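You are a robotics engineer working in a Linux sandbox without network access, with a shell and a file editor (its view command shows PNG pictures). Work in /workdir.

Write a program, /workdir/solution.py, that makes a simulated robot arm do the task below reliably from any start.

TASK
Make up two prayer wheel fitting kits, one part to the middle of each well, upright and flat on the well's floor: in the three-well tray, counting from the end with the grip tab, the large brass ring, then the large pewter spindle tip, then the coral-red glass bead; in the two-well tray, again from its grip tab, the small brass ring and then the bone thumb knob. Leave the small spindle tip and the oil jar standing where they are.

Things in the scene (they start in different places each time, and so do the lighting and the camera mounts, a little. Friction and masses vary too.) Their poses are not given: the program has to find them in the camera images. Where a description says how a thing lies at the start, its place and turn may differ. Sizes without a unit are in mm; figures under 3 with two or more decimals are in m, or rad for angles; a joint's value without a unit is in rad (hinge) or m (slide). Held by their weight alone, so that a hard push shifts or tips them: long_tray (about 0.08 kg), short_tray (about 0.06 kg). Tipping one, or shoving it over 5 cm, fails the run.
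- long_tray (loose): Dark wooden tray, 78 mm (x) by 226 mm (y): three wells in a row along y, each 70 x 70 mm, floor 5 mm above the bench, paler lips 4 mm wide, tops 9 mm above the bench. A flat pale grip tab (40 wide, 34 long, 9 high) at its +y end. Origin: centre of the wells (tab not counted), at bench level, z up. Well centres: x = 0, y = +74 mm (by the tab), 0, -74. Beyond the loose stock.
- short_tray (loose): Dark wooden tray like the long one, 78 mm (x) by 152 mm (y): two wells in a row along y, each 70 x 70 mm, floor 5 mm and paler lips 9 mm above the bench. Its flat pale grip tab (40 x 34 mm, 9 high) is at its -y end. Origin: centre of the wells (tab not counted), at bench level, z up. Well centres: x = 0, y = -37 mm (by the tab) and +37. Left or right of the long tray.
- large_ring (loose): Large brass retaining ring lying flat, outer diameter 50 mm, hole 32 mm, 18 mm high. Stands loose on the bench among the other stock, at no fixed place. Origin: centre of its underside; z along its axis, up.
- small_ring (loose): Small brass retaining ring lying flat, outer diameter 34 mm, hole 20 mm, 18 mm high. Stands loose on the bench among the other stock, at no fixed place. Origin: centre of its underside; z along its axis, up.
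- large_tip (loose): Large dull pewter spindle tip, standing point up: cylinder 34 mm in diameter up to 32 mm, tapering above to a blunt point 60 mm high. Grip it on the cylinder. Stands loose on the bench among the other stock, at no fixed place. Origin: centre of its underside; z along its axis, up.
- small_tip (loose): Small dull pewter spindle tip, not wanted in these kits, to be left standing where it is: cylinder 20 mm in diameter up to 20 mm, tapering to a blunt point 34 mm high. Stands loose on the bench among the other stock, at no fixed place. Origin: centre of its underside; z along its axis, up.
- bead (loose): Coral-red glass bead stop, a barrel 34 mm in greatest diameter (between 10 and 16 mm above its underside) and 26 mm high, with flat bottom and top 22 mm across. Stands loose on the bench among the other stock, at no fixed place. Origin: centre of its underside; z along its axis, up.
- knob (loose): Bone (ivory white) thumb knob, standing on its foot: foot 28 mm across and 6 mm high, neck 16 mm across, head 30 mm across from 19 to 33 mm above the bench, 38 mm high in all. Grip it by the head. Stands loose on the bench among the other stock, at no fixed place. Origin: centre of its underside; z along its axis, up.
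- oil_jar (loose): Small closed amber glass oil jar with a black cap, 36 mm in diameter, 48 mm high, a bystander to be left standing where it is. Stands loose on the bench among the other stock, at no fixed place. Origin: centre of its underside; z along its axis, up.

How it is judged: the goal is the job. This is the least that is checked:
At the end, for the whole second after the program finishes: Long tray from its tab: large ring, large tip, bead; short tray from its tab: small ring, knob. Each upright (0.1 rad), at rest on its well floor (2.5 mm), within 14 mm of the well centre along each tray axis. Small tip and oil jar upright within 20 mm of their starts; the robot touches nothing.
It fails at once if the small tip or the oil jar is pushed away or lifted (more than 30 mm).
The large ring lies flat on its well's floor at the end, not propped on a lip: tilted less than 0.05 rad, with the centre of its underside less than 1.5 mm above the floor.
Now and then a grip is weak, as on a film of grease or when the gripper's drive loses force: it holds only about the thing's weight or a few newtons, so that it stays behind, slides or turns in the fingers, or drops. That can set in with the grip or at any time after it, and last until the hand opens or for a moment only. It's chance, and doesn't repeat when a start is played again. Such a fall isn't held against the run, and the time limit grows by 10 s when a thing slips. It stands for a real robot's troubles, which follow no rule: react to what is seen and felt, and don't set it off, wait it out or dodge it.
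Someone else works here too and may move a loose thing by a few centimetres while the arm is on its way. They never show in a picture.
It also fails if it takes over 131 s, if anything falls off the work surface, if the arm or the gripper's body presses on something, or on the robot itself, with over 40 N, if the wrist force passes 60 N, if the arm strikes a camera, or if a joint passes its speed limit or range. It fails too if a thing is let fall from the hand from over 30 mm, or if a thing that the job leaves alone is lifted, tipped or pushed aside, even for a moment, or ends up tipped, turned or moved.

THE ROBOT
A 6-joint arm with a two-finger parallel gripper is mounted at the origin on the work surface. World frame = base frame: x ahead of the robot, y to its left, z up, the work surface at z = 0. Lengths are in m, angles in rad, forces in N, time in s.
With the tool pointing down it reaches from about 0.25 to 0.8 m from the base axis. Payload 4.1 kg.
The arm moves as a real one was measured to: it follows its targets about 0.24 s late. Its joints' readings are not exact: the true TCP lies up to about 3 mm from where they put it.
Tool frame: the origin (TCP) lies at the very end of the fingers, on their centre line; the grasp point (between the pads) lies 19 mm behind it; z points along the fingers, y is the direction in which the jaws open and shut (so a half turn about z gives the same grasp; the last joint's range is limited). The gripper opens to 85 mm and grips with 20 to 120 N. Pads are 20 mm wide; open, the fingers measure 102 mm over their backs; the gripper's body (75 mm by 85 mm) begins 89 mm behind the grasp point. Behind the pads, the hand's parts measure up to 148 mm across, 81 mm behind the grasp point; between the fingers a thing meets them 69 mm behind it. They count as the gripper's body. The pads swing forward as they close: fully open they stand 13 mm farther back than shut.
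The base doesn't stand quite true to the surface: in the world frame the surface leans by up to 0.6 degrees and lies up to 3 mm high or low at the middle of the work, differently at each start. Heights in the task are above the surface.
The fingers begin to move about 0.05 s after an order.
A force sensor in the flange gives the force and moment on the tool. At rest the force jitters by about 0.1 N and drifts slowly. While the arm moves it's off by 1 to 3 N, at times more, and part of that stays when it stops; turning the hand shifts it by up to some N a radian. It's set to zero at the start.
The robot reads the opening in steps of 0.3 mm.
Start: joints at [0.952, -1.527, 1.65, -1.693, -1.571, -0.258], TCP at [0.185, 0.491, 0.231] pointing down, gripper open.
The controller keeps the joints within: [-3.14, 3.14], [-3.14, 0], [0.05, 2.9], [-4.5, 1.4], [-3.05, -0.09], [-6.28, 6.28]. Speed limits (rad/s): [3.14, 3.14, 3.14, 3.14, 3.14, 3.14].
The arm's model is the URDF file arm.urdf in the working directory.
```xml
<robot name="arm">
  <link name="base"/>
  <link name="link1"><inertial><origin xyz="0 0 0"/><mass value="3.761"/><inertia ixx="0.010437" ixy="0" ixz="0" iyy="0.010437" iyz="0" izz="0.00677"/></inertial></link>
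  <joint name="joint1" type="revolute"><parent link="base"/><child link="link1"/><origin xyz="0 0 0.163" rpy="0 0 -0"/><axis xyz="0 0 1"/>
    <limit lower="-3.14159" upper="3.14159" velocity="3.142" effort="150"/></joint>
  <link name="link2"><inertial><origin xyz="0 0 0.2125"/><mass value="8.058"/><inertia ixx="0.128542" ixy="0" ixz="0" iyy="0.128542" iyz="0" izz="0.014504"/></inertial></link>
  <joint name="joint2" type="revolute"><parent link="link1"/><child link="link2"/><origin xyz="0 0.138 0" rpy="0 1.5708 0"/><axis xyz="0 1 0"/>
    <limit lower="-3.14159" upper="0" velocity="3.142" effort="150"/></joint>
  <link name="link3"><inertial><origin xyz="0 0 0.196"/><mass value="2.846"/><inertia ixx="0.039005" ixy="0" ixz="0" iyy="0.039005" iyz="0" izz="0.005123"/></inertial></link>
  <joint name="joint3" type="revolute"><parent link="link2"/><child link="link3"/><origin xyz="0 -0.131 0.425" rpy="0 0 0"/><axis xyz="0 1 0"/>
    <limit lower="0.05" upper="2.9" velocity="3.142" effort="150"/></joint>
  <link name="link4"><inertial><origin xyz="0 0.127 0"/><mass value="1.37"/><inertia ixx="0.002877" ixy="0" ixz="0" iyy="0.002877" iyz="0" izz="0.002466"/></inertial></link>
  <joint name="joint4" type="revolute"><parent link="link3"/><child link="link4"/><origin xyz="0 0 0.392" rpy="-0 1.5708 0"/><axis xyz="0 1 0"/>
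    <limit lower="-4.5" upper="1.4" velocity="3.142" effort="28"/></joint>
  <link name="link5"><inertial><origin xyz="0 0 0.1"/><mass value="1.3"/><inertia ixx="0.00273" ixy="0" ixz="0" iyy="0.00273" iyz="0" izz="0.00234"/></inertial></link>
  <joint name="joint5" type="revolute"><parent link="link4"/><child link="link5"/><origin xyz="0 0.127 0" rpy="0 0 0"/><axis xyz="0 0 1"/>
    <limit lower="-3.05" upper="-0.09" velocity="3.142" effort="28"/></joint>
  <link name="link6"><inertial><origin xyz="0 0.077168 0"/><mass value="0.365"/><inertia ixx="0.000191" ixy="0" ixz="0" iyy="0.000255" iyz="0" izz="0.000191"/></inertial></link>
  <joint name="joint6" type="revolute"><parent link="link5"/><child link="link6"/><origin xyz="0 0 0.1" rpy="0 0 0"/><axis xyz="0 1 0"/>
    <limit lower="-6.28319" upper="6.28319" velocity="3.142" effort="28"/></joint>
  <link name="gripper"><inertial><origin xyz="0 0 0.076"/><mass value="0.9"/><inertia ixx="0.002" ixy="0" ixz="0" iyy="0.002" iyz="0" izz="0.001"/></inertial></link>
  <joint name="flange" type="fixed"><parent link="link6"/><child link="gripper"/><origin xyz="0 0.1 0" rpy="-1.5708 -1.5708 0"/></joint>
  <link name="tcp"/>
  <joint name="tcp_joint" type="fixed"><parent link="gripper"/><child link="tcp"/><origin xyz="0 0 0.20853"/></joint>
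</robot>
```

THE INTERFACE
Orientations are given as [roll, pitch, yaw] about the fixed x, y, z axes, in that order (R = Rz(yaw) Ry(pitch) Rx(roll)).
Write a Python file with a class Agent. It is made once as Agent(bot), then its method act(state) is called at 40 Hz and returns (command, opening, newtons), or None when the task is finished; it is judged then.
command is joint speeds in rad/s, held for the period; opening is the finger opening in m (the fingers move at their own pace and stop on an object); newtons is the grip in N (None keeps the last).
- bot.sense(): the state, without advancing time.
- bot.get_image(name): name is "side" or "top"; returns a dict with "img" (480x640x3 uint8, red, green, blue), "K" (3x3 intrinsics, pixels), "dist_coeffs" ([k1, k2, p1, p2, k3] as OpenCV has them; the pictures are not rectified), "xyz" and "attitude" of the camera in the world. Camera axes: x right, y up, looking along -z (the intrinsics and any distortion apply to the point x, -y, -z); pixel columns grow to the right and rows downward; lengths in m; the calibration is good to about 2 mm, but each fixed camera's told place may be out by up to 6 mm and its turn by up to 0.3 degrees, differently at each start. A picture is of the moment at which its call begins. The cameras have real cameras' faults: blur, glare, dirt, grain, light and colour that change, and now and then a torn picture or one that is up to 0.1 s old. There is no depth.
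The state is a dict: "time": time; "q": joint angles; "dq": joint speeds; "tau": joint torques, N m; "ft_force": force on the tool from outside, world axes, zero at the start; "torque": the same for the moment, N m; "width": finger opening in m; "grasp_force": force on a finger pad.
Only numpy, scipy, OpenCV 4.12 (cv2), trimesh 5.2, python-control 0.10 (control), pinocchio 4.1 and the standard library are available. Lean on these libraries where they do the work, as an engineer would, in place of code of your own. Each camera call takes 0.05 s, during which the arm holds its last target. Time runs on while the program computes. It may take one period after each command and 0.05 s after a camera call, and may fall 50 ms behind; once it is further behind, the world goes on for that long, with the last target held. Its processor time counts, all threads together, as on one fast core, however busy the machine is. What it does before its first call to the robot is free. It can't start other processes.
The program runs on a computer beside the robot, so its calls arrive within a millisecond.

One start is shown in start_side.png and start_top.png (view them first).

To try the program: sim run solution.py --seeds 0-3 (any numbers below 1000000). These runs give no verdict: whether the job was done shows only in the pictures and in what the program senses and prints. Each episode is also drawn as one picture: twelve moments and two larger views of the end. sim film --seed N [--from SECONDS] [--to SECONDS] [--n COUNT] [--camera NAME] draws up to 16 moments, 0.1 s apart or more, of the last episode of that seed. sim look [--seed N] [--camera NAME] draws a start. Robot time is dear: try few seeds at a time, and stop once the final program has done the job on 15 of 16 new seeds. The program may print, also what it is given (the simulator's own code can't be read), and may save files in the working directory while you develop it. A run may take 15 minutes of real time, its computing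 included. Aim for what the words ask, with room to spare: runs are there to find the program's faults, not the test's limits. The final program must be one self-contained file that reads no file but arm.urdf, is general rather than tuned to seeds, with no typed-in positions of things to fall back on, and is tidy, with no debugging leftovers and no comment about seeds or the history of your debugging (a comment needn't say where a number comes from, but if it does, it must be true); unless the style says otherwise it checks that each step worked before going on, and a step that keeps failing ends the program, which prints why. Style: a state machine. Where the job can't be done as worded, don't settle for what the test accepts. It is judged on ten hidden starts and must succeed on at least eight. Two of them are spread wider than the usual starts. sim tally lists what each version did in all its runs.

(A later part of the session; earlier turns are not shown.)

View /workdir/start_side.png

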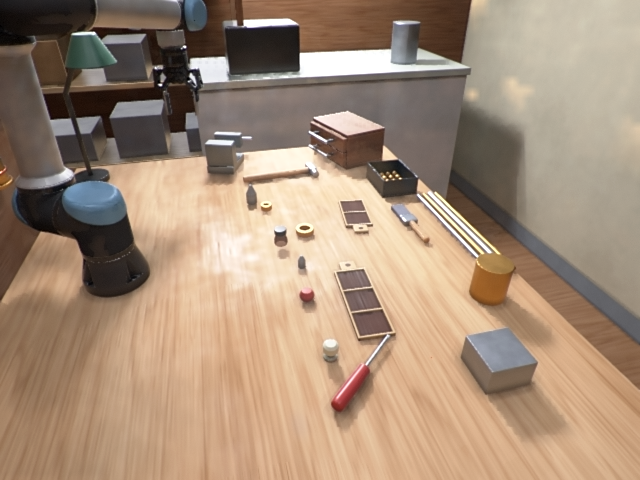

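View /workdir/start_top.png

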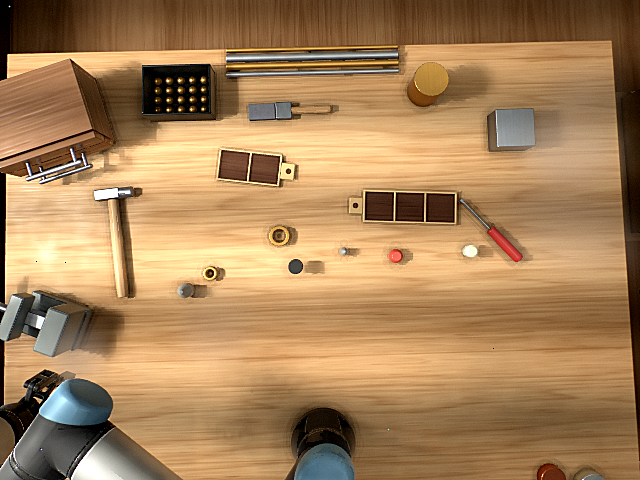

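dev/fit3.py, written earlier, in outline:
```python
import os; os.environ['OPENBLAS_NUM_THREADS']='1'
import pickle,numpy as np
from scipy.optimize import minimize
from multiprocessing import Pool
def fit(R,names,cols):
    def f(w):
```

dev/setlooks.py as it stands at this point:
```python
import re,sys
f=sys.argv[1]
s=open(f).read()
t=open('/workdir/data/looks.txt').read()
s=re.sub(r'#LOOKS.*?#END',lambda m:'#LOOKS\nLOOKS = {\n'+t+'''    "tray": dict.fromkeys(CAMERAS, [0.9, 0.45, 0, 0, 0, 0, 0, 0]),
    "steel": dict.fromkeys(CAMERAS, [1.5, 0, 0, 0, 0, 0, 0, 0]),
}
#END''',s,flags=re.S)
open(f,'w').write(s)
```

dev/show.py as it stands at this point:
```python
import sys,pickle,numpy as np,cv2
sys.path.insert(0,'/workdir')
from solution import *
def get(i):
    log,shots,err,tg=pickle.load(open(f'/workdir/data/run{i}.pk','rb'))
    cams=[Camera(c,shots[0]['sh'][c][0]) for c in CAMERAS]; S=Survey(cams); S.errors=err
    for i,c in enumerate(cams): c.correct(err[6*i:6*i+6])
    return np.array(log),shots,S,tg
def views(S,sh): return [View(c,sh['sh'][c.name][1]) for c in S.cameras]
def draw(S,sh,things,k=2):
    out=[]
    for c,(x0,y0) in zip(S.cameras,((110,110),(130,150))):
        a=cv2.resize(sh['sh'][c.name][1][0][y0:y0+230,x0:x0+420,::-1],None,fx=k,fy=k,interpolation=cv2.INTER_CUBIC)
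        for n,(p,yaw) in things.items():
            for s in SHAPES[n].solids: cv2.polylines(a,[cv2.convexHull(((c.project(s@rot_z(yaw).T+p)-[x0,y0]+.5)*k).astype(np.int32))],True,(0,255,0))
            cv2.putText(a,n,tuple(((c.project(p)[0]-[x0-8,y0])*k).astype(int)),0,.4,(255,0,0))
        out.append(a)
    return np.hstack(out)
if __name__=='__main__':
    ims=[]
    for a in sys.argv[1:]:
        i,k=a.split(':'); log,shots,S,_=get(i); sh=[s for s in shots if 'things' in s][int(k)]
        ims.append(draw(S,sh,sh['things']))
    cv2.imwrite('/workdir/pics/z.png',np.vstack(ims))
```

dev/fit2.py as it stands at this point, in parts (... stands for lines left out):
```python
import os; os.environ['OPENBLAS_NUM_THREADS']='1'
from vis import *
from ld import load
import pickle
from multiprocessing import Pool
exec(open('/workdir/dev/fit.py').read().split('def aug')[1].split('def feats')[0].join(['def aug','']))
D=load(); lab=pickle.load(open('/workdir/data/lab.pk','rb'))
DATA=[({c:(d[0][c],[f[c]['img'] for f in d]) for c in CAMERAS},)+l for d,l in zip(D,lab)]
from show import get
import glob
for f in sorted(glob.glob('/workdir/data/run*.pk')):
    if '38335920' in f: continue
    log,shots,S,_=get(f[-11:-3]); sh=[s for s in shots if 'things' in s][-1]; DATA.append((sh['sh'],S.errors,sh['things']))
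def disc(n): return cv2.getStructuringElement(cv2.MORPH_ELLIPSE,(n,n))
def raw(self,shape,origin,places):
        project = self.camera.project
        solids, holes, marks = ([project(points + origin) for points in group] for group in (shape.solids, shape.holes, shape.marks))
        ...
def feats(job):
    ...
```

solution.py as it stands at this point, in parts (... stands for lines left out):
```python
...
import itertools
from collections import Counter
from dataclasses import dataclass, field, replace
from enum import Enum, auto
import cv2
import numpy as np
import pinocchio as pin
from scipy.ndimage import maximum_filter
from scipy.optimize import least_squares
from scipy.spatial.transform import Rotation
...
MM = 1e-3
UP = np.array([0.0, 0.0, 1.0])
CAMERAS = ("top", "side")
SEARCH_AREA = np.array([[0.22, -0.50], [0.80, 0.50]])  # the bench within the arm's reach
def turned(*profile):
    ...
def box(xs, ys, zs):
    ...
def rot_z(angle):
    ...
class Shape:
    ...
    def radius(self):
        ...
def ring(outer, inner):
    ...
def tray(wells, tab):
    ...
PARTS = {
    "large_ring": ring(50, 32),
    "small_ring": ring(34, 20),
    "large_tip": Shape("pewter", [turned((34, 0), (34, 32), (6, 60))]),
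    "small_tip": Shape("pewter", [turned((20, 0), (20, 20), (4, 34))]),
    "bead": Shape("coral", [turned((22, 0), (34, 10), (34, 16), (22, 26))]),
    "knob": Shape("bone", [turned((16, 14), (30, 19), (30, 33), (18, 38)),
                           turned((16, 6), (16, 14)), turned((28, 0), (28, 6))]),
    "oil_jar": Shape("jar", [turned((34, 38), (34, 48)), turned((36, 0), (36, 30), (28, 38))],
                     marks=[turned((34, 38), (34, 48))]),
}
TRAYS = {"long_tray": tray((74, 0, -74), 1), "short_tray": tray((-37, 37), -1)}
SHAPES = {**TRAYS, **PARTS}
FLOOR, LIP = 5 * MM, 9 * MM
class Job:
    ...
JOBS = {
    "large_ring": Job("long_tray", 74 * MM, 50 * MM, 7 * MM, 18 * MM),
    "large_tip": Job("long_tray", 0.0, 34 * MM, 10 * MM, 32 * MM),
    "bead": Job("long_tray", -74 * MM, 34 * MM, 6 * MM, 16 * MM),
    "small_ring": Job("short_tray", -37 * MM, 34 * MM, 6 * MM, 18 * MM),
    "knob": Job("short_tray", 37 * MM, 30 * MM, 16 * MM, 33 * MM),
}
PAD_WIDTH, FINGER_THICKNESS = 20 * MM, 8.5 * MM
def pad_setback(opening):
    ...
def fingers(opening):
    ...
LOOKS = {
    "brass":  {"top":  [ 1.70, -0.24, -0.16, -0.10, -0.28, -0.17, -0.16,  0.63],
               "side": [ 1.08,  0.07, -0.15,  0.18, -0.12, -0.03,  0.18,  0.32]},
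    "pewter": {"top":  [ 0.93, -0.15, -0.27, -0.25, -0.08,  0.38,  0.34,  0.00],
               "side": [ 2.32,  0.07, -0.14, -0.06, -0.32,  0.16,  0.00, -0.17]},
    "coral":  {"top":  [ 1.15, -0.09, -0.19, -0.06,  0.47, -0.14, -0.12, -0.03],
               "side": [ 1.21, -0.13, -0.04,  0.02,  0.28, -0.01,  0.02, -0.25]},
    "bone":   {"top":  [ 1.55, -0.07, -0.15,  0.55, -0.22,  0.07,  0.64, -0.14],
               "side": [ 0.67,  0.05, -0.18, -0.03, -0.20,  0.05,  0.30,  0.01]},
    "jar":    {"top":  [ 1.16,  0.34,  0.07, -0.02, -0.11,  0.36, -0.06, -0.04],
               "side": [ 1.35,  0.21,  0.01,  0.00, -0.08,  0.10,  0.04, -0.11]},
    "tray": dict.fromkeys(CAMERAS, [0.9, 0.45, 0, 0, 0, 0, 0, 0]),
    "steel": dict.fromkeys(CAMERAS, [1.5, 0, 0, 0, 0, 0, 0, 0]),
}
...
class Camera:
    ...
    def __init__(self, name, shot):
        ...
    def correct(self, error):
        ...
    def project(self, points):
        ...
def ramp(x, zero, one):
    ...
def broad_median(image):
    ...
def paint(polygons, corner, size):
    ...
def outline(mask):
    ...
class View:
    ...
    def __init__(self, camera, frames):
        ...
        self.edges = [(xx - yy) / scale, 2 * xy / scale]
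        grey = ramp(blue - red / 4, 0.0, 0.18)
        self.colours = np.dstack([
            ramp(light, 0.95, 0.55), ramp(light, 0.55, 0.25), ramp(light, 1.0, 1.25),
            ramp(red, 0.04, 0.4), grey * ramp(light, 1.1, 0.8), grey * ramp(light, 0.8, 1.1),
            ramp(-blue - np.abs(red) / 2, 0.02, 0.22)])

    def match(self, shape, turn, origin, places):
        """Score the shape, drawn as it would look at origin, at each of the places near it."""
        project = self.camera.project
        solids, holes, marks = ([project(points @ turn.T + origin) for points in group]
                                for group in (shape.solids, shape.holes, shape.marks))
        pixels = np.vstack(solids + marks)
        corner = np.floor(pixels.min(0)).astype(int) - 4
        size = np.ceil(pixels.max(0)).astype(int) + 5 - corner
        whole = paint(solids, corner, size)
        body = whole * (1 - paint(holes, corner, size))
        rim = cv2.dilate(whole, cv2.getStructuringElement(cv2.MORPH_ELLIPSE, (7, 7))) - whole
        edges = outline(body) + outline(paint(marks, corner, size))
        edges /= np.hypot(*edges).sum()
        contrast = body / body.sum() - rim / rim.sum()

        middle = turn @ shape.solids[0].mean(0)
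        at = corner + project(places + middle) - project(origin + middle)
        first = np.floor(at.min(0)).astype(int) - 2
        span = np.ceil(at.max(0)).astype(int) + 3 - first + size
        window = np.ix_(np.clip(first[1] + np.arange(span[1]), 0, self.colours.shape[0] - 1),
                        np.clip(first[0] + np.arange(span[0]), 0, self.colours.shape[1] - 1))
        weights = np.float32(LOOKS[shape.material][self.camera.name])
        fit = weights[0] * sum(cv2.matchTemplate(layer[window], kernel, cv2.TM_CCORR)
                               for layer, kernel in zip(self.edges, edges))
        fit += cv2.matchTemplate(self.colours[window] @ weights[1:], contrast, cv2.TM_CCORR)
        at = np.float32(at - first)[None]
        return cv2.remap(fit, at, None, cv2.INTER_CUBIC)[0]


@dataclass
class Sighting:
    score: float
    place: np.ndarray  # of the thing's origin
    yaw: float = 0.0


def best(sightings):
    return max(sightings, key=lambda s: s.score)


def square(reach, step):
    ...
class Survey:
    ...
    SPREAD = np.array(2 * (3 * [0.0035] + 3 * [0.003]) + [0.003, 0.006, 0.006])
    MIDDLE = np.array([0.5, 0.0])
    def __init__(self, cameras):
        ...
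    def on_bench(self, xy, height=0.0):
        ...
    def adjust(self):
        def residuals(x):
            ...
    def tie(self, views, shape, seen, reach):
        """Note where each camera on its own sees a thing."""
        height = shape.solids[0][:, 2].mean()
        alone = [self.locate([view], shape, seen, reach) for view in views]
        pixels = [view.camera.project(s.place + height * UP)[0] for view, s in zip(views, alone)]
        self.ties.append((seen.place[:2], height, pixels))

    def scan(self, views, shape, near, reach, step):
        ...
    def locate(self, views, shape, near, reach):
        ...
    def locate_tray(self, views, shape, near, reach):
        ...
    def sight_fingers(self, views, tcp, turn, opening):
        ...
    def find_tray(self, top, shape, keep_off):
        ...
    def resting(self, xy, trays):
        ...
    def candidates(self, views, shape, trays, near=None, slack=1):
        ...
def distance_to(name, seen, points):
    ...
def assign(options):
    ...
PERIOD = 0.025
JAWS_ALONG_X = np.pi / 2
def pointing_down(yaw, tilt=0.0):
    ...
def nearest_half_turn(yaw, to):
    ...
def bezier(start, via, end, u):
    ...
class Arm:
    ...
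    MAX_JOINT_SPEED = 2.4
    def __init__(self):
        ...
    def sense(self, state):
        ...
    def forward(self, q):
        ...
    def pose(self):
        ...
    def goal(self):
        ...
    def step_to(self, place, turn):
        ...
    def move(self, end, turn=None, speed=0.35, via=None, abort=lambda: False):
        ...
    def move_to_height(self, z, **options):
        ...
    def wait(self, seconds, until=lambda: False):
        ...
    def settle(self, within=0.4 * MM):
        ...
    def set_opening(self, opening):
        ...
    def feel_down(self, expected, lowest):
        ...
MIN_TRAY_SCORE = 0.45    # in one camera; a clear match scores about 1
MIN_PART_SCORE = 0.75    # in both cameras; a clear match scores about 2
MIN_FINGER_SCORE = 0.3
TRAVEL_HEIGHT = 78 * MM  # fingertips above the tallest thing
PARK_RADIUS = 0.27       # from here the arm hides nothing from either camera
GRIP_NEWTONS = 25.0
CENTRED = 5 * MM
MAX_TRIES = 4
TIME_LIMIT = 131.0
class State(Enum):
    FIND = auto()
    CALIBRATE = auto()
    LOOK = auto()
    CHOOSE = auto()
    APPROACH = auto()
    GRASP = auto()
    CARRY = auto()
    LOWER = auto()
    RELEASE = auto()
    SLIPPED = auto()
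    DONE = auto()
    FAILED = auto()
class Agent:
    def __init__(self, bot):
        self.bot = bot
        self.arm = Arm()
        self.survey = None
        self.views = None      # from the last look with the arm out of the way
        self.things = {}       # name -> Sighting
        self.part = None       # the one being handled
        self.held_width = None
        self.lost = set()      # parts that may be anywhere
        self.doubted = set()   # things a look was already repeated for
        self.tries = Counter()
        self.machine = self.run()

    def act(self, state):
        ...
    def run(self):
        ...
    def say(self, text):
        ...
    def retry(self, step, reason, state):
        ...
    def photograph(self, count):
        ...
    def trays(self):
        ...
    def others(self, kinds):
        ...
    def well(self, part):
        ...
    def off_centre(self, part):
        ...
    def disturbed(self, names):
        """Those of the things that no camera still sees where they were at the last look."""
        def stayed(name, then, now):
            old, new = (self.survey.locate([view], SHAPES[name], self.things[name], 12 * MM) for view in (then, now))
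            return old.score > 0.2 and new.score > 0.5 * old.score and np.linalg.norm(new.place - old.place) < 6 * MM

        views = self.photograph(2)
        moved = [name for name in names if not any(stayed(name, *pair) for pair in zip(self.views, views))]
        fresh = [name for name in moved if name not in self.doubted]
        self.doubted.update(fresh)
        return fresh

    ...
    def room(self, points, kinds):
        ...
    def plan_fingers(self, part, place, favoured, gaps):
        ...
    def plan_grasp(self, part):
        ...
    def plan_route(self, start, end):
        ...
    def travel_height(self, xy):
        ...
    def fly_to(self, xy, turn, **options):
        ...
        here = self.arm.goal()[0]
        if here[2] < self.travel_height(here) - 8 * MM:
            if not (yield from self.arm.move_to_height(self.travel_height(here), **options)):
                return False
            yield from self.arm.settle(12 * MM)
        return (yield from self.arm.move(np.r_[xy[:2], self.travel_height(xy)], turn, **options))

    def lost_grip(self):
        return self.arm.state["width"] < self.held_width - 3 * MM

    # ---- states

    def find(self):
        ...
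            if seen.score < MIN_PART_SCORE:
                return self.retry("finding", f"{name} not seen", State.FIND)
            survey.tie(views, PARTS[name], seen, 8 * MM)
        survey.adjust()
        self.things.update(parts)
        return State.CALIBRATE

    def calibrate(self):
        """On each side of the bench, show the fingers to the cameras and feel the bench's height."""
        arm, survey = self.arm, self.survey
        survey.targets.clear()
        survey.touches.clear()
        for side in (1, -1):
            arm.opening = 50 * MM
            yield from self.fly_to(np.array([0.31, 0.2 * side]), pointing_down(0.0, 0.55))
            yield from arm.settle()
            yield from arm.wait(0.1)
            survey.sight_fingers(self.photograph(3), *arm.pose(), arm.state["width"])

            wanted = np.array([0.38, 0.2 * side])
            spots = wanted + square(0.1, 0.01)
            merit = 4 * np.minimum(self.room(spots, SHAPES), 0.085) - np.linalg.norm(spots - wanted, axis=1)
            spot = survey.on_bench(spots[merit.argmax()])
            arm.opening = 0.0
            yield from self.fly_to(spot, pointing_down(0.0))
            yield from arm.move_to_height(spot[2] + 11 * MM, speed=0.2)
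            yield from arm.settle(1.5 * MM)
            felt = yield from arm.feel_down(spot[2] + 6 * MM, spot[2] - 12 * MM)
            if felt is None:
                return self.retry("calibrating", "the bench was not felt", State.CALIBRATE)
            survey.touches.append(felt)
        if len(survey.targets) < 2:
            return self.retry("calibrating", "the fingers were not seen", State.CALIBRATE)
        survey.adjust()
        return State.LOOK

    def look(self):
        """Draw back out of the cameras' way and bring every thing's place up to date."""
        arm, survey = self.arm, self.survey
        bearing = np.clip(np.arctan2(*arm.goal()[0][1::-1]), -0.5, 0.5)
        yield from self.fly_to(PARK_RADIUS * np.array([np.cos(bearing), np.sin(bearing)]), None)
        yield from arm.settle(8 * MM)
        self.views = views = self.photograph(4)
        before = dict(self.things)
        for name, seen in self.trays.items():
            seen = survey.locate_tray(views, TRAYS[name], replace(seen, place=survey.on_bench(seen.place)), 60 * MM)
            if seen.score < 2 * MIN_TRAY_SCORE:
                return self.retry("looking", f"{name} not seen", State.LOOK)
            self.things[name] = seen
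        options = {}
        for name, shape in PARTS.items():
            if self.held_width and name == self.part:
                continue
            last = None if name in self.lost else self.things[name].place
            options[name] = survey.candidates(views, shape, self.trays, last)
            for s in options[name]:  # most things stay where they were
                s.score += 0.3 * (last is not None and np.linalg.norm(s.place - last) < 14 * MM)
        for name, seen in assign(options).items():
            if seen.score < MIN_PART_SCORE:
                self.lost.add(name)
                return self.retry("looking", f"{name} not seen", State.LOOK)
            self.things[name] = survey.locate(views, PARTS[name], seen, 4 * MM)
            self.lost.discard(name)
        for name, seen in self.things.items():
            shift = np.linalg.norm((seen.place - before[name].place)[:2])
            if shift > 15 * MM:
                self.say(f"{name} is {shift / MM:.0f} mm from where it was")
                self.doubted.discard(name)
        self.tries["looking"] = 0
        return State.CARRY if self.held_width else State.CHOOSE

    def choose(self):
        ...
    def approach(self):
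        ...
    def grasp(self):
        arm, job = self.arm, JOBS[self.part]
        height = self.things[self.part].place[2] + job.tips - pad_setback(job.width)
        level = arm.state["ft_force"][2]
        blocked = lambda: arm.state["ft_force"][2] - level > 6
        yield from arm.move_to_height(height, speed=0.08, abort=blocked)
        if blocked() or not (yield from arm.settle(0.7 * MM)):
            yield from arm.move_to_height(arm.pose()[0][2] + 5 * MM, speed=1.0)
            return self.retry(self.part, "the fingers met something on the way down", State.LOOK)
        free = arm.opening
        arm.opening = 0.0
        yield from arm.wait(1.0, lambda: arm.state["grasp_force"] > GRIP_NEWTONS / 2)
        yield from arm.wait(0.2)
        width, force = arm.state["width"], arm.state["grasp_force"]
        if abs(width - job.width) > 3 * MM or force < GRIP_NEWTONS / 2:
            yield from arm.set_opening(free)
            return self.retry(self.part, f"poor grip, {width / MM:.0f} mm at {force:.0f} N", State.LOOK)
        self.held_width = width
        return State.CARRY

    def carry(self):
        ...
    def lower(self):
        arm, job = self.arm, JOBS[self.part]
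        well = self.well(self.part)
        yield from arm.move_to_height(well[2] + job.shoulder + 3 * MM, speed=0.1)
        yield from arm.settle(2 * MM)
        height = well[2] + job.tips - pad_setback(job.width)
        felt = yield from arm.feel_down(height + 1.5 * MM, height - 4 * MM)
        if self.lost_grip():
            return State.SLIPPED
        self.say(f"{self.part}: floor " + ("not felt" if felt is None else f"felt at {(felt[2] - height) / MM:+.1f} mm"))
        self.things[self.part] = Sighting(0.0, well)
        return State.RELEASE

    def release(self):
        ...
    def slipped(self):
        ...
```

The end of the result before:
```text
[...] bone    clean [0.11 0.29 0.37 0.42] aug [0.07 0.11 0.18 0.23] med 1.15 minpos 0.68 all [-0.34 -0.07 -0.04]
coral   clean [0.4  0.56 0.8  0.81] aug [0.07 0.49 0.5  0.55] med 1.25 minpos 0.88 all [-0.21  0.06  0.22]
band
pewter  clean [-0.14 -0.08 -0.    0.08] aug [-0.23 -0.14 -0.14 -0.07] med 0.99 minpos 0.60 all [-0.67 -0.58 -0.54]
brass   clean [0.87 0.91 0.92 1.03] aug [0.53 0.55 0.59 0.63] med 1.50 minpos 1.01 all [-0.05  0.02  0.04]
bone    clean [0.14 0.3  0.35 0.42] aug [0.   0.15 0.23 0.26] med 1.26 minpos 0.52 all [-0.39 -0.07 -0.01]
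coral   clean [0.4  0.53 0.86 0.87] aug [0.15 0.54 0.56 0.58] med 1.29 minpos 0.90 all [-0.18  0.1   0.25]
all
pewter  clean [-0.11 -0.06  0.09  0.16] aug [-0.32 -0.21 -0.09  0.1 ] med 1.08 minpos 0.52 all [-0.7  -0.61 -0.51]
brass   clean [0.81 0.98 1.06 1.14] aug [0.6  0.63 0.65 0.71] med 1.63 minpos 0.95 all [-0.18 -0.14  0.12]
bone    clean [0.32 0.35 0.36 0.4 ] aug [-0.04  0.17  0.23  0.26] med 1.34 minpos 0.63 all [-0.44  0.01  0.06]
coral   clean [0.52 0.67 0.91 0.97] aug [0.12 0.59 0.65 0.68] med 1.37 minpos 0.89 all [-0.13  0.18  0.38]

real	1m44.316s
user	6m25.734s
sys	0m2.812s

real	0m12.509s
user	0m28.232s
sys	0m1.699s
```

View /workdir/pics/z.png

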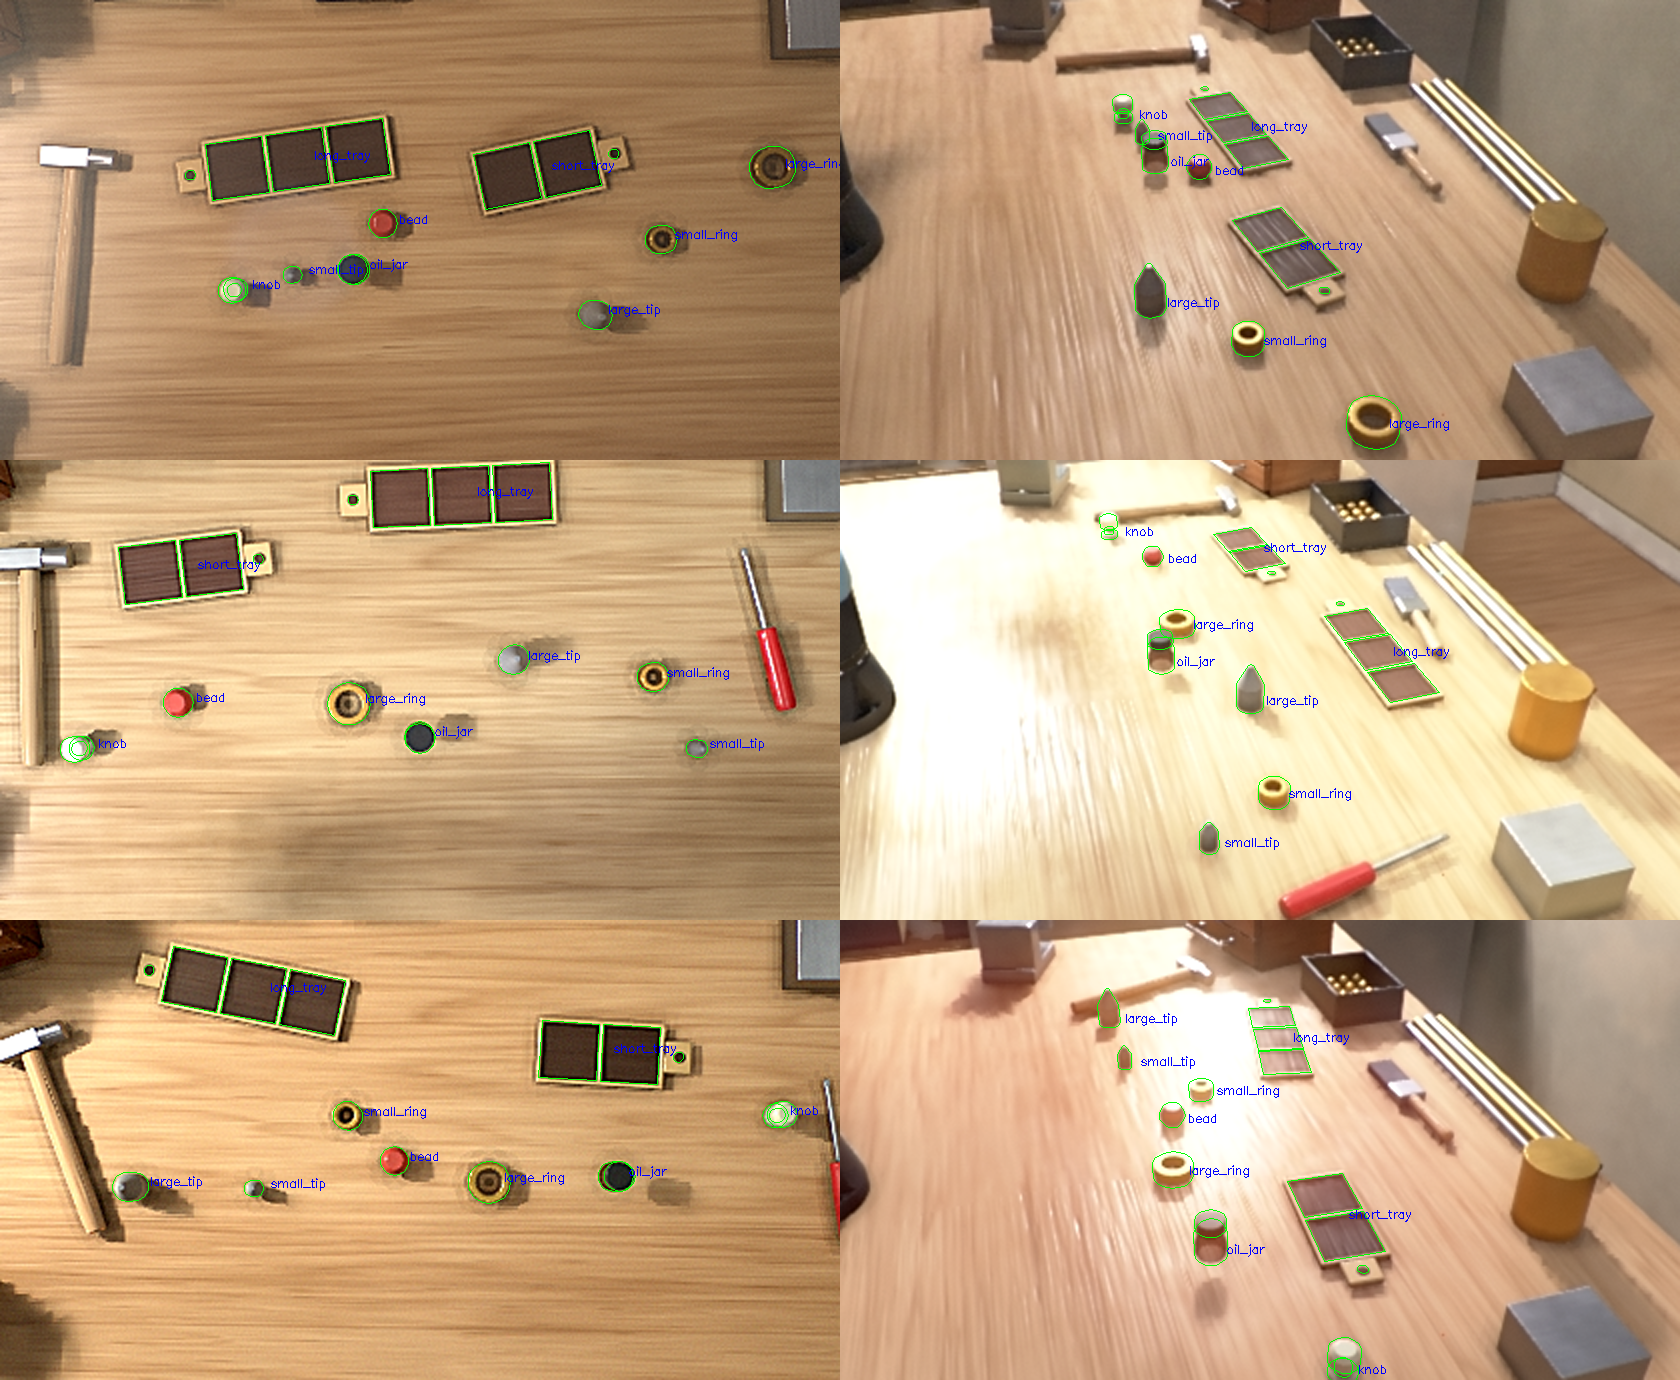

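```bash
cd /workdir; cat > dev/fit4.py <<'E'
from fit3 import *
txt=''
for m in MATS:
    w=fit(R,MATS[m],list(range(8))); a,b=w[:8],w[nf:nf+8]
    f=lambda w:'['+', '.join(f'{x+0:5.2f}' for x in np.round(w,2))+']'
    txt+=f'    {chr(34)+m+chr(34)+":":9s} {{"top":  {f(a)},\n{"":15s}"side": {f(b)}}},\n'
    o=[]
    for r in R:
      if r[1]==0:
        for n in MATS[m]:
            p,F,oth=r[2][n]; F=F[~oth].astype(np.float32); s=F@w; i=s.argmax()
            o.append((round(p@w-s[i],2),r[0],n,np.array([p[:nf]@w[:nf],p[nf:]@w[nf:],F[i,:nf]@w[:nf],F[i,nf:]@w[nf:]])))
    for x in sorted(o,key=lambda x:x[0])[:7 if m=='pewter' else 3]: print(*x)
print(txt); open('/workdir/data/looks.txt','w').write(txt)
E
python3 dev/fit4.py; python3 dev/setlooks.py solution.py; python3 dev/findall.py 0
cat > dev/cmp.py <<'E'
import pickle,numpy as np
A=pickle.load(open('/workdir/data/lab.pk','rb'));B=pickle.load(open('/workdir/data/found.pk','rb'))
print('differ',[(k,n,round(np.linalg.norm(a[1][n][0]-b[1][n][0])*1e3)) for k,(a,b) in enumerate(zip(A,B)) for n in a[1] if np.linalg.norm(a[1][n][0]-b[1][n][0])>.004])
P=np.array([v[0] for a in A for n,v in a[1].items() if 'tray' not in n]); print(P.min(0),P.max(0),np.sort(np.hypot(P[:,0],P[:,1]))[[0,1,-3,-2,-1]])
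P=np.array([np.r_[v[0],v[1]] for a in A for n,v in a[1].items() if 'tray' in n]); print(P.min(0),P.max(0),np.hypot(P[:,0],P[:,1]).max())
E
python3 dev/cmp.py
```

```text
0.48 15 small_ring [1.15 0.24 0.67 0.24]
0.7 28 large_ring [1.41 0.62 0.76 0.57]
0.7 42 small_ring [0.81 0.62 0.58 0.16]
-0.06 5 large_tip [0.34 0.75 0.14 1.  ]
-0.04 11 small_tip [0.1  1.28 0.21 1.21]
0.15 49 small_tip [0.57 0.82 0.36 0.88]
0.18 42 large_tip [0.17 1.03 0.13 0.89]
0.21 55 large_tip [0.55 0.66 0.62 0.38]
0.26 29 large_tip [0.42 0.77 0.11 0.82]
0.3 32 small_tip [0.48 1.25 0.05 1.38]
0.43 11 bead [0.97 0.62 0.53 0.64]
0.61 42 bead [1.2  0.7  0.85 0.43]
0.64 67 bead [1.42 0.28 0.69 0.37]
0.18 9 knob [ 0.87  0.05  0.9  -0.17]
0.28 60 knob [ 1.44  0.02  1.32 -0.14]
0.31 38 knob [ 1.6   0.09  1.53 -0.14]
0.65 8 oil_jar [1.37 0.63 0.79 0.56]
0.66 57 oil_jar [1.4  0.54 0.8  0.49]
0.67 10 oil_jar [1.4  0.51 0.77 0.46]
    "brass":  {"top":  [ 1.67, -0.33, -0.25,  0.01, -0.28, -0.31, -0.22,  0.77],
               "side": [ 0.96,  0.07, -0.17,  0.07, -0.13, -0.05,  0.00,  0.28]},
    "pewter": {"top":  [ 1.09, -0.32, -0.38, -0.17, -0.13,  0.32,  0.43, -0.15],
               "side": [ 1.92,  0.32, -0.28, -0.14, -0.14,  0.17, -0.25, -0.21]},
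    "coral":  {"top":  [ 1.46, -0.22, -0.25, -0.05,  0.54, -0.16, -0.10, -0.02],
               "side": [ 0.69,  0.13, -0.08, -0.03,  0.30, -0.03, -0.07, -0.15]},
    "bone":   {"top":  [ 1.50, -0.02, -0.10,  0.50, -0.17,  0.10,  0.84, -0.09],
               "side": [ 0.31,  0.09, -0.20, -0.19, -0.05, -0.29, -0.17,  0.09]},
    "jar":    {"top":  [ 1.25,  0.40,  0.10, -0.02, -0.08,  0.38, -0.09, -0.03],
               "side": [ 0.89,  0.17,  0.04,  0.00,  0.06,  0.01,  0.02, -0.01]},

failed []
[(0.06, 1.2, 5, 'large_tip'), (0.08, 1.55, 11, 'small_tip'), (0.12, 1.27, 55, 'large_tip'), (0.15, 1.49, 3, 'small_tip'), (0.16, 1.51, 49, 'small_tip'), (0.22, 1.43, 60, 'knob'), (0.23, 1.04, 9, 'knob'), (0.24, 1.84, 25, 'small_tip'), (0.26, 1.25, 42, 'large_tip'), (0.26, 1.38, 62, 'small_tip'), (0.29, 1.21, 29, 'large_tip'), (0.33, 1.79, 38, 'knob')]
{'long_tray': 1.28, 'short_tray': 1.16, 'large_ring': 1.59, 'small_ring': 1.42, 'large_tip': 1.2, 'small_tip': 1.38, 'bead': 1.55, 'knob': 1.04, 'oil_jar': 1.81}
differ [(5, 'large_tip', 39), (19, 'large_tip', 4), (19, 'knob', 6)]
[ 0.3202     -0.4192     -0.00324494] [0.56606667 0.4182     0.00427838] [0.33481607 0.34069905 0.68077651 0.68082679 0.68252896]
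[ 0.4984     -0.2678     -0.00187888 -0.19415927] [0.7138     0.2888     0.00459156 0.19415927] 0.7236016860124083
```

```bash
cd /workdir; python3 - <<'E'
s=open('solution.py').read()
def rep(a,b):
    global s
    assert s.count(a)==1,a
    s=s.replace(a,b)
rep('''        return cv2.remap(fit, at, None, cv2.INTER_CUBIC)[0]
''','''        return cv2.remap(fit, at, None, cv2.INTER_CUBIC)[0]

    def still_shows(self, earlier, shape, seen):
        """Whether this view has a thing's edges just where an earlier view had them."""
        solids = [self.camera.project(s @ rot_z(seen.yaw).T + seen.place) for s in shape.solids]
        margin = 5
        corner = np.floor(np.vstack(solids).min(0)).astype(int) - 2
        size = np.ceil(np.vstack(solids).max(0)).astype(int) + 3 - corner
        mask = cv2.dilate(paint(solids, corner, size), np.ones((3, 3), np.uint8))
        then = cv2.merge(earlier.edges)[self.window(corner, size)]
        now = cv2.merge(self.edges)[self.window(corner - margin, size + 2 * margin)]
        _, likeness, _, at = cv2.minMaxLoc(cv2.matchTemplate(now, then, cv2.TM_CCORR_NORMED, mask=mask))
        self.dbg=(round(likeness,2),at[0]-margin,at[1]-margin)
        return likeness > 0.55 and np.abs(np.subtract(at, margin)).max() <= 1
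''')
rep('''        window = np.ix_(np.clip(first[1] + np.arange(span[1]), 0, self.colours.shape[0] - 1),
                        np.clip(first[0] + np.arange(span[0]), 0, self.colours.shape[1] - 1))
''','''        window = self.window(first, span)
''')
rep('''    def match(self, shape''','''    def window(self, corner, size):
        """Indices of a rectangle of pixels, held within the picture."""
        return np.ix_(*[np.clip(corner[i] + np.arange(size[i]), 0, self.colours.shape[1 - i] - 1) for i in (1, 0)])

    def match(self, shape''')
a=s.index("        def stayed("); b=s.index("        fresh = [")
s=s[:a]+'''        pairs = list(zip(self.photograph(2), self.views))
        moved = [name for name in names
                 if not any(now.still_shows(then, SHAPES[name], self.things[name]) for now, then in pairs)]
'''+s[b:]
rep('''        alone = [self.locate([view], shape, seen, reach) for view in views]''','''        if shape.material != "tray":
            shape = replace(shape, material="plain")
        alone = [self.locate([view], shape, seen, reach) for view in views]''')
s=s.replace('"steel"','"plain"')
a=s.index("    def calibrate("); b=s.index("    def look(")
s=s[:a]+'''    def calibrate(self):
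        """Show the fingers to the cameras on each side, and feel the bench's height in three places."""
        arm, survey = self.arm, self.survey
        survey.targets.clear()
        survey.touches.clear()
        yield from self.show_fingers([0.31, 0.2])
        for wanted in ([0.40, 0.22], [0.60, 0.0], [0.40, -0.22]):
            spots = wanted + square(0.1, 0.01)
            merit = 4 * np.minimum(self.room(spots, SHAPES), 0.075) - np.linalg.norm(spots - wanted, axis=1)
            spot = survey.on_bench(spots[merit.argmax()])
            arm.opening = 0.0
            yield from self.fly_to(spot, pointing_down(0.0))
            yield from arm.move_to_height(spot[2] + 11 * MM, speed=0.2)
            yield from arm.settle(1.5 * MM)
            felt = yield from arm.feel_down(spot[2] + 7 * MM, spot[2] - 12 * MM)
            if felt is None:
                return self.retry("calibrating", "the bench was not felt", State.CALIBRATE)
            survey.touches.append(felt)
        yield from self.show_fingers([0.31, -0.2])
        if len(survey.targets) < 2:
            return self.retry("calibrating", "the fingers were not seen", State.CALIBRATE)
        survey.adjust()
        return State.LOOK

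'''+s[b:]
rep('''    def lost_grip(self):''','''    def show_fingers(self, xy):
        """Lean the hand so that both cameras see its fingers."""
        arm = self.arm
        yield from self.fly_to(np.array(xy), pointing_down(0.0, 0.55))
        yield from arm.set_opening(50 * MM)
        yield from arm.settle()
        yield from arm.wait(0.1)
        self.survey.sight_fingers(self.photograph(3), *arm.pose(), arm.state["width"])

    def lost_grip(self):''')
rep("if abs(width - job.width) > 3 * MM or force < GRIP_NEWTONS / 2:\n","if not job.width - 5.5 * MM < width < job.width + 2 * MM or force < GRIP_NEWTONS / 2:  # pads yield\n            if width < 3 * MM:\n                self.empty.append(self.things[self.part].place)\n                self.lost.add(self.part)\n")
rep("        self.doubted = set() ","        self.empty = []        # places where the fingers closed on nothing\n        self.doubted = set() ")
rep("""< 14 * MM)
""","""< 14 * MM)
                s.score -= 0.5 * any(np.linalg.norm(s.place - place) < 20 * MM for place in self.empty)
""")
rep("height - 4 * MM)","height - 6 * MM)")
open('solution.py','w').write(s)
E
cat > dev/t8.py <<'E'
from show import *
import glob
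for f in sorted(glob.glob('/workdir/data/run*.pk')):
    log,shots,S,_=get(f[-11:-3]); o=[];g=[]
    for i,sh in enumerate(shots):
        if 'things' in sh: ref=sh; V0=views(S,sh); T={n:Sighting(0,*v) for n,v in sh['things'].items()}
        elif sh['count']==2:
            V=views(S,sh)
            names=[JOBS[sh['part']].tray] if sh['held'] else [n for n in T if distance_to(n,T[n],T[sh['part']].place)<.08]
            for n in names:
                r=[v.still_shows(w,SHAPES[n],T[n]) for v,w in zip(V,V0)]; o.append((max(v.dbg[0] for v in V),V[1].dbg,n[:7],any(r)))
            if sh['held']:
                n=sh['part']; r=[v.still_shows(w,SHAPES[n],T[n]) for v,w in zip(V,V0)]; g.append((n,[v.dbg for v in V]))
    print(sorted(o)[:6],'\n   gone',g)
E
python3 dev/t8.py
```

```text
[(0.66, (0.58, 0, 0), 'short_t', True), (0.68, (0.68, 0, 0), 'long_tr', True), (0.78, (0.78, 0, 0), 'long_tr', True), (0.83, (0.83, 0, 0), 'long_tr', True), (0.89, (0.89, 0, 0), 'large_t', True), (0.89, (0.89, 0, 0), 'short_t', True)] 
   gone [('knob', [(0.35, -5, -2), (0.25, 2, 1)]), ('small_ring', [(0.19, -4, 4), (0.3, -5, -5)]), ('large_ring', [(0.16, 5, -5), (0.02, 5, 5)]), ('large_tip', [(0.07, -5, 5), (0.39, 5, 5)]), ('bead', [(0.19, 5, 4), (0.26, -5, 0)])]
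[(0.95, (0.95, 0, 0), 'large_t', True), (0.95, (0.95, 0, 0), 'large_t', True), (0.95, (0.95, 0, 0), 'large_t', True), (0.95, (0.95, 0, 0), 'large_t', True)] 
   gone []
[(0.59, (0.59, 0, 0), 'short_t', True), (0.64, (0.6, 0, 0), 'long_tr', True), (0.79, (0.79, 0, 0), 'long_tr', True), (0.8, (0.8, 0, 0), 'long_tr', True), (0.86, (0.86, 0, 0), 'short_t', True), (0.93, (0.93, 0, 0), 'long_tr', True)] 
   gone [('knob', [(0.19, -3, 1), (0.15, 5, -5)]), ('large_ring', [(0.13, 0, -5), (0.0, -1, -3)]), ('small_ring', [(0.1, -2, 1), (0.06, -4, 1)]), ('bead', [(0.25, -5, -4), (0.31, -5, 5)]), ('large_tip', [(0.23, -2, 1), (0.33, -4, 5)])]
[(0.71, (0.71, 0, 0), 'long_tr', True), (0.74, (0.74, 0, 0), 'long_tr', True), (0.81, (0.54, 0, 0), 'long_tr', True), (0.83, (0.83, 0, 0), 'short_t', True), (0.96, (0.96, 0, 0), 'knob', True), (0.96, (0.96, 0, 0), 'knob', True)] 
   gone [('large_tip', [(0.04, 3, -4), (0.23, 5, 1)]), ('large_ring', [(0.06, -5, -2), (0.19, -4, -5)]), ('knob', [(0.18, 0, 1), (0.21, 3, 2)]), ('bead', [(0.21, 0, 1), (0.15, 5, 0)])]
[(0.47, (0.44, 0, 0), 'long_tr', False), (0.87, (0.87, 0, 0), 'long_tr', True), (0.92, (0.92, 0, 0), 'large_t', True), (0.94, (0.94, 0, 0), 'short_t', True), (0.97, (0.97, 0, 0), 'small_r', True), (0.97, (0.97, 0, 0), 'small_r', True)] 
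   gone [('bead', [(0.25, -4, -5), (0.12, -4, 3)]), ('large_tip', [(0.31, -5, 2), (0.38, -4, -3)])]
```

```bash
cd /workdir; sed -i 's/likeness > 0.55/likeness > 0.4/; /self.dbg=/d' solution.py; sim run dev/rec.py --seeds 3-10 | grep -v drawn | cut -c1-260
```

```text
seed 3: stopped at 23.57 s: the arm or the gripper's body pressed on something with over 40 N (23.57 s, 2.45 s of it while the program computed)
  peaks (forces smoothed over 0.04 s; joint_speed as a share of its limit): {'wrist_N': 42.1, 'joint_speed': 0.7}; upsets: ['large_ring was moved 25 mm at 16.4 s']
  printed:
    ID 13701899
       cal [('top', [-0.2, -0.2]), ('side', [-0.6, -1.0]), ('top', [1.3, -0.1]), ('side', [0.1, -0.1])] [1.2, 1.6, 0.0, 1.9, -0.3, 0.2, 0.7, -2.5, 3.3, 2.0, 1.0, 0.1, -2.3, 8.5, 2.5]
seed 4: stopped at 19.02 s: the arm or the gripper's body pressed on something with over 40 N (19.02 s, 2.11 s of it while the program computed)
  peaks (forces smoothed over 0.04 s; joint_speed as a share of its limit): {'wrist_N': 45.64, 'joint_speed': 0.71}
  printed:
    ID 13717474
       cal [('top', [-0.5, -0.1]), ('side', [0.1, -0.4]), ('top', [1.4, -0.2]), ('side', [-0.2, 0.0])] [3.1, -0.5, 4.9, -0.4, -1.9, 2.3, 1.5, 1.7, 1.1, -0.0, 0.1, -3.9, 3.2, -6.2, -1.4]
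seed 5: stopped at 21.42 s: the arm or the gripper's body pressed on something with over 40 N (21.42 s, 2.18 s of it while the program computed)
  peaks (forces smoothed over 0.04 s; joint_speed as a share of its limit): {'wrist_N': 72.55, 'joint_speed': 0.7}
  printed:
    ID 13711148
       cal [('top', [-0.6, -0.0]), ('side', [-0.2, -0.1]), ('top', [1.2, -0.0]), ('side', [0.3, -0.1])] [1.4, -0.4, 5.0, -0.8, -0.9, 2.3, 2.7, 1.2, -0.3, -1.0, 1.3, -2.7, -0.7, 0.6, 8.5]
seed 6: stopped at 20.75 s: the arm or the gripper's body pressed on something with over 40 N (20.75 s, 2.22 s of it while the program computed)
  peaks (forces smoothed over 0.04 s; joint_speed as a share of its limit): {'wrist_N': 53.66, 'joint_speed': 0.71}
  printed:
    ID 13723230
       cal [('top', [-0.4, -0.7]), ('side', [-0.3, -0.7]), ('top', [1.2, 0.2]), ('side', [0.1, 0.2])] [2.6, 1.3, 1.5, 1.2, -1.5, -2.1, 0.6, -3.5, 0.2, -0.1, 1.3, -0.0, 2.7, -7.3, 1.4]
seed 7: stopped at 20.22 s: the arm or the gripper's body pressed on something with over 40 N (20.22 s, 1.76 s of it while the program computed)
  peaks (forces smoothed over 0.04 s; joint_speed as a share of its limit): {'wrist_N': 74.91, 'joint_speed': 0.7}
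  printed:
    ID 17043548
       cal [('top', [-0.4, -0.6]), ('side', [-0.2, -0.3]), ('top', [1.8, 0.4]), ('side', [0.3, 0.1])] [1.9, 1.4, 1.5, 1.3, -1.0, -0.9, 3.8, -3.3, -0.1, 1.3, 1.3, -3.2, 1.5, 4.9, 7.3]
seed 8: stopped at 20.94 s: the arm or the gripper's body pressed on something with over 40 N (20.94 s, 2.01 s of it while the program computed)
  peaks (forces smoothed over 0.04 s; joint_speed as a share of its limit): {'wrist_N': 60.43, 'joint_speed': 0.7}; upsets: ['large_ring was moved 16 mm at 5.1 s']
  printed:
    ID 17153761
       cal [('top', [-0.3, -0.2]), ('side', [-0.3, -0.4]), ('top', [0.6, -0.2]), ('side', [-0.0, -0.1])] [1.4, 0.7, 2.3, 0.6, -0.6, 0.8, 1.9, 1.0, 3.4, 2.0, 1.0, -1.5, -0.0, -3.6, -0.5]
seed 9: stopped at 21.36 s: the arm or the gripper's body pressed on something with over 40 N (21.36 s, 1.93 s of it while the program computed)
  peaks (forces smoothed over 0.04 s; joint_speed as a share of its limit): {'wrist_N': 58.77, 'joint_speed': 0.71}; upsets: ['large_ring was moved 22 mm at 10.0 s']
  printed:
    ID 17358862
       cal [('top', [-0.3, -0.1]), ('side', [0.1, -0.3]), ('top', [1.5, -0.3]), ('side', [-0.4, -0.1])] [-2.0, -1.1, 2.7, -0.7, 2.4, 2.2, 2.8, 0.4, 1.8, -1.4, 0.1, -4.7, -0.4, -7.1, -3.2]
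seed 10: stopped at 20.92 s: the arm or the gripper's body pressed on something with over 40 N (20.92 s, 1.91 s of it while the program computed)
  peaks (forces smoothed over 0.04 s; joint_speed as a share of its limit): {'wrist_N': 57.71, 'joint_speed': 0.71}
  printed:
    ID 17408586
       cal [('top', [-0.4, -0.5]), ('side', [-0.3, -0.4]), ('top', [1.0, -0.3]), ('side', [-0.3, 0.3])] [1.6, -0.3, 2.5, -0.3, -0.2, 1.8, 1.2, -2.9, -0.9, -3.3, 0.7, -3.4, 1.8, -6.4, 4.1]
8 run
```

```bash
cd /workdir; sim film --seed 4 --from 17.5 --to 19.1 --n 4 --camera side
```

```text
picture: /workdir/pics/part_0_4.png
```

View /workdir/pics/part_0_4.png

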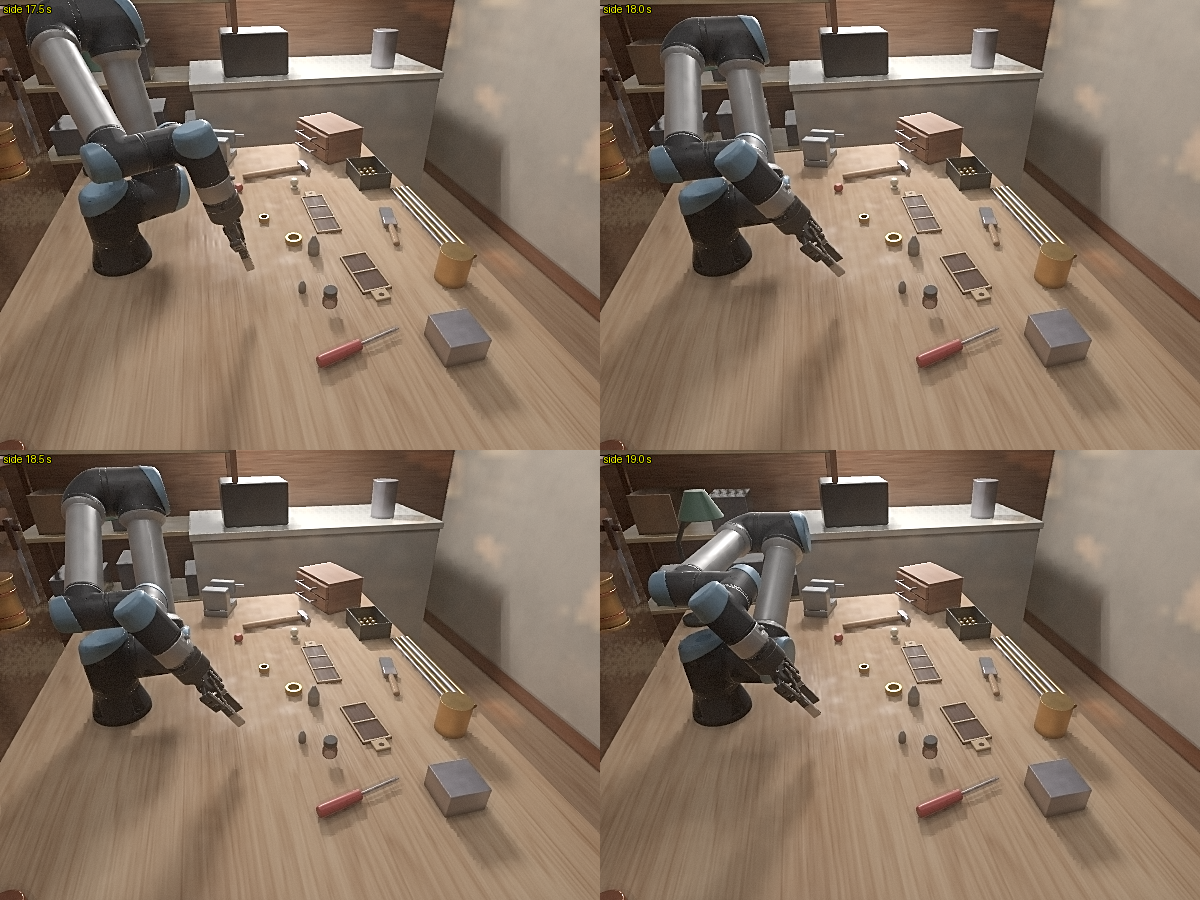

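```bash
cd /workdir; cat > dev/t9.py <<'E'
from show import *
import glob,solution
f0=solution.fingers
def f1(o):
    s=f0(o); return replace(s,marks=[b[b[:,0]>0] for b in s.solids])
def f2(o):
    s=f0(o); return replace(s,solids=[b[b[:,0]>0] for b in s.solids])
for f in sorted(glob.glob('/workdir/data/run*.pk')):
    log,shots,S,_=get(f[-11:-3])
    for fn in (f0,f1,f2):
        solution.fingers=fn; S.targets=[]
        for sh in shots[1:3]: S.sight_fingers(views(S,sh),*sh['pose'],sh['w'])
        print([(c.name,np.round(c.project(p)[0]-u,1).tolist()) for c,p,u in S.targets])
    print()
E
python3 dev/t9.py
```

```text
[('top', [-0.4, 0.2]), ('side', [-0.6, -0.3]), ('top', [1.3, 0.4]), ('side', [-0.2, 0.2])]
[('top', [-0.4, 0.0]), ('side', [-0.6, -0.3]), ('top', [1.6, 0.6]), ('side', [0.3, 0.1])]
[('top', [-0.4, 0.0]), ('side', [1.9, -0.3]), ('top', [1.6, 0.4]), ('side', [3.7, 5.0])]

[('top', [-0.4, 0.2]), ('side', [-0.6, -0.9]), ('top', [1.1, 0.2]), ('side', [-0.3, -0.4])]
[('top', [-0.4, 0.2]), ('side', [-0.6, -0.9]), ('top', [1.3, 0.3]), ('side', [-0.3, -0.4])]
[('top', [-0.4, -0.0]), ('side', [7.6, -2.0]), ('top', [1.8, 0.5]), ('side', [1.4, 1.7])]

[('top', [-0.4, -0.0]), ('side', [-0.4, -0.4]), ('top', [1.1, 0.2]), ('side', [-0.5, -0.1])]
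[('top', [-0.4, 0.2]), ('side', [-0.2, -0.3]), ('top', [1.3, 0.2]), ('side', [-0.5, -0.2])]
[('top', [-0.4, 0.2]), ('side', [1.1, 0.9]), ('top', [2.2, 0.5]), ('side', [1.7, 2.0])]

[('top', [-0.7, 0.2]), ('side', [-0.3, 0.1]), ('top', [0.9, 0.2]), ('side', [-0.3, -0.2])]
[('top', [-0.9, 0.2]), ('side', [-0.3, 0.1]), ('top', [1.3, 0.4]), ('side', [-0.4, -0.4])]
[('top', [-0.9, 0.2]), ('side', [7.1, -2.2]), ('top', [1.6, 0.4]), ('side', [2.1, 1.2])]

[('top', [-0.9, -0.0]), ('side', [-0.5, -0.7]), ('top', [0.9, -0.2]), ('side', [-0.5, -0.1])]
[('top', [-0.9, -0.0]), ('side', [-0.5, -0.7]), ('top', [1.1, 0.0]), ('side', [-0.5, -0.2])]
[('top', [-0.9, -0.2]), ('side', [7.5, -1.9]), ('top', [1.5, 0.0]), ('side', [1.5, 1.8])]
```

```bash
cd /workdir; python3 - <<'E'
s=open('solution.py').read()
def rep(a,b):
    global s
    assert s.count(a)==1,a
    s=s.replace(a,b)
rep("np.sin(bearing)]), None)","np.sin(bearing)]), pointing_down(JAWS_ALONG_X))")
rep("[0.31, 0.2]","[0.32, 0.24]"); rep("[0.31, -0.2]","[0.32, -0.24]"); rep("0.0, 0.55","0.0, 0.5")
open('solution.py','w').write(s)
E
sim run dev/rec.py --seeds 3 | cut -c1-260
```

```text
seed 3: ran (95.73 s, 3.58 s of it while the program computed)
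  peaks (forces smoothed over 0.04 s; joint_speed as a share of its limit): {'wrist_N': 9.17, 'joint_speed': 0.6}; upsets: ['large_ring was moved 25 mm at 15.7 s']
  printed:
    ID 23953835
       cal [('top', [-0.4, -0.1]), ('side', [-0.7, -1.1]), ('top', [1.2, 0.0]), ('side', [0.4, 0.1])] [1.1, 1.5, 1.6, 1.7, -0.3, 0.3, 1.0, -3.6, 2.6, 2.6, 0.6, 0.7, -2.3, 8.5, 2.4]
      23.8 s  large_ring is 29 mm from where it was
       off {} 1.73 1.70 2.31 2.10 1.17 2.33 2.30 1.66 1.99
      29.6 s  large_tip: poor grip, 0 mm at 0 N; trying again
      31.5 s  large_tip is 39 mm from where it was
       off {} 1.73 1.70 2.30 2.12 1.15 2.31 2.29 1.65 2.03
      44.0 s  large_tip: floor felt at +0.5 mm
       off {'large_tip': [0.7, 0.9]} 1.65 1.69 2.29 2.07 2.05 2.31 2.28 1.65 2.01
      55.2 s  bead: floor felt at +0.7 mm
       off {'bead': [-0.7, -1.3]} 1.61 1.70 2.33 2.09 2.04 2.30 1.97 1.67 1.99
       HIGH
      67.6 s  large_ring: floor felt at +1.1 mm
       off {'large_ring': [-0.3, -1.2]} 1.51 1.69 2.51 2.07 2.03 2.28 1.95 1.67 2.03
      79.7 s  knob: floor felt at +0.6 mm
       off {'knob': [1.3, 0.6]} 1.51 1.58 2.49 2.11 2.03 2.27 1.95 2.31 2.03
      91.5 s  small_ring: floor felt at +0.6 mm
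       off {'small_ring': [0.2, 1.6]} 1.51 1.54 2.50 2.35 2.04 2.28 1.96 2.26 2.03
      94.4 s  done; off centre in mm: large_ring 1.2, large_tip 0.8, bead 0.8, small_ring 1.6, knob 0.9
seed 3 drawn, picture: /workdir/pics/film_80_3.png
1 run
```

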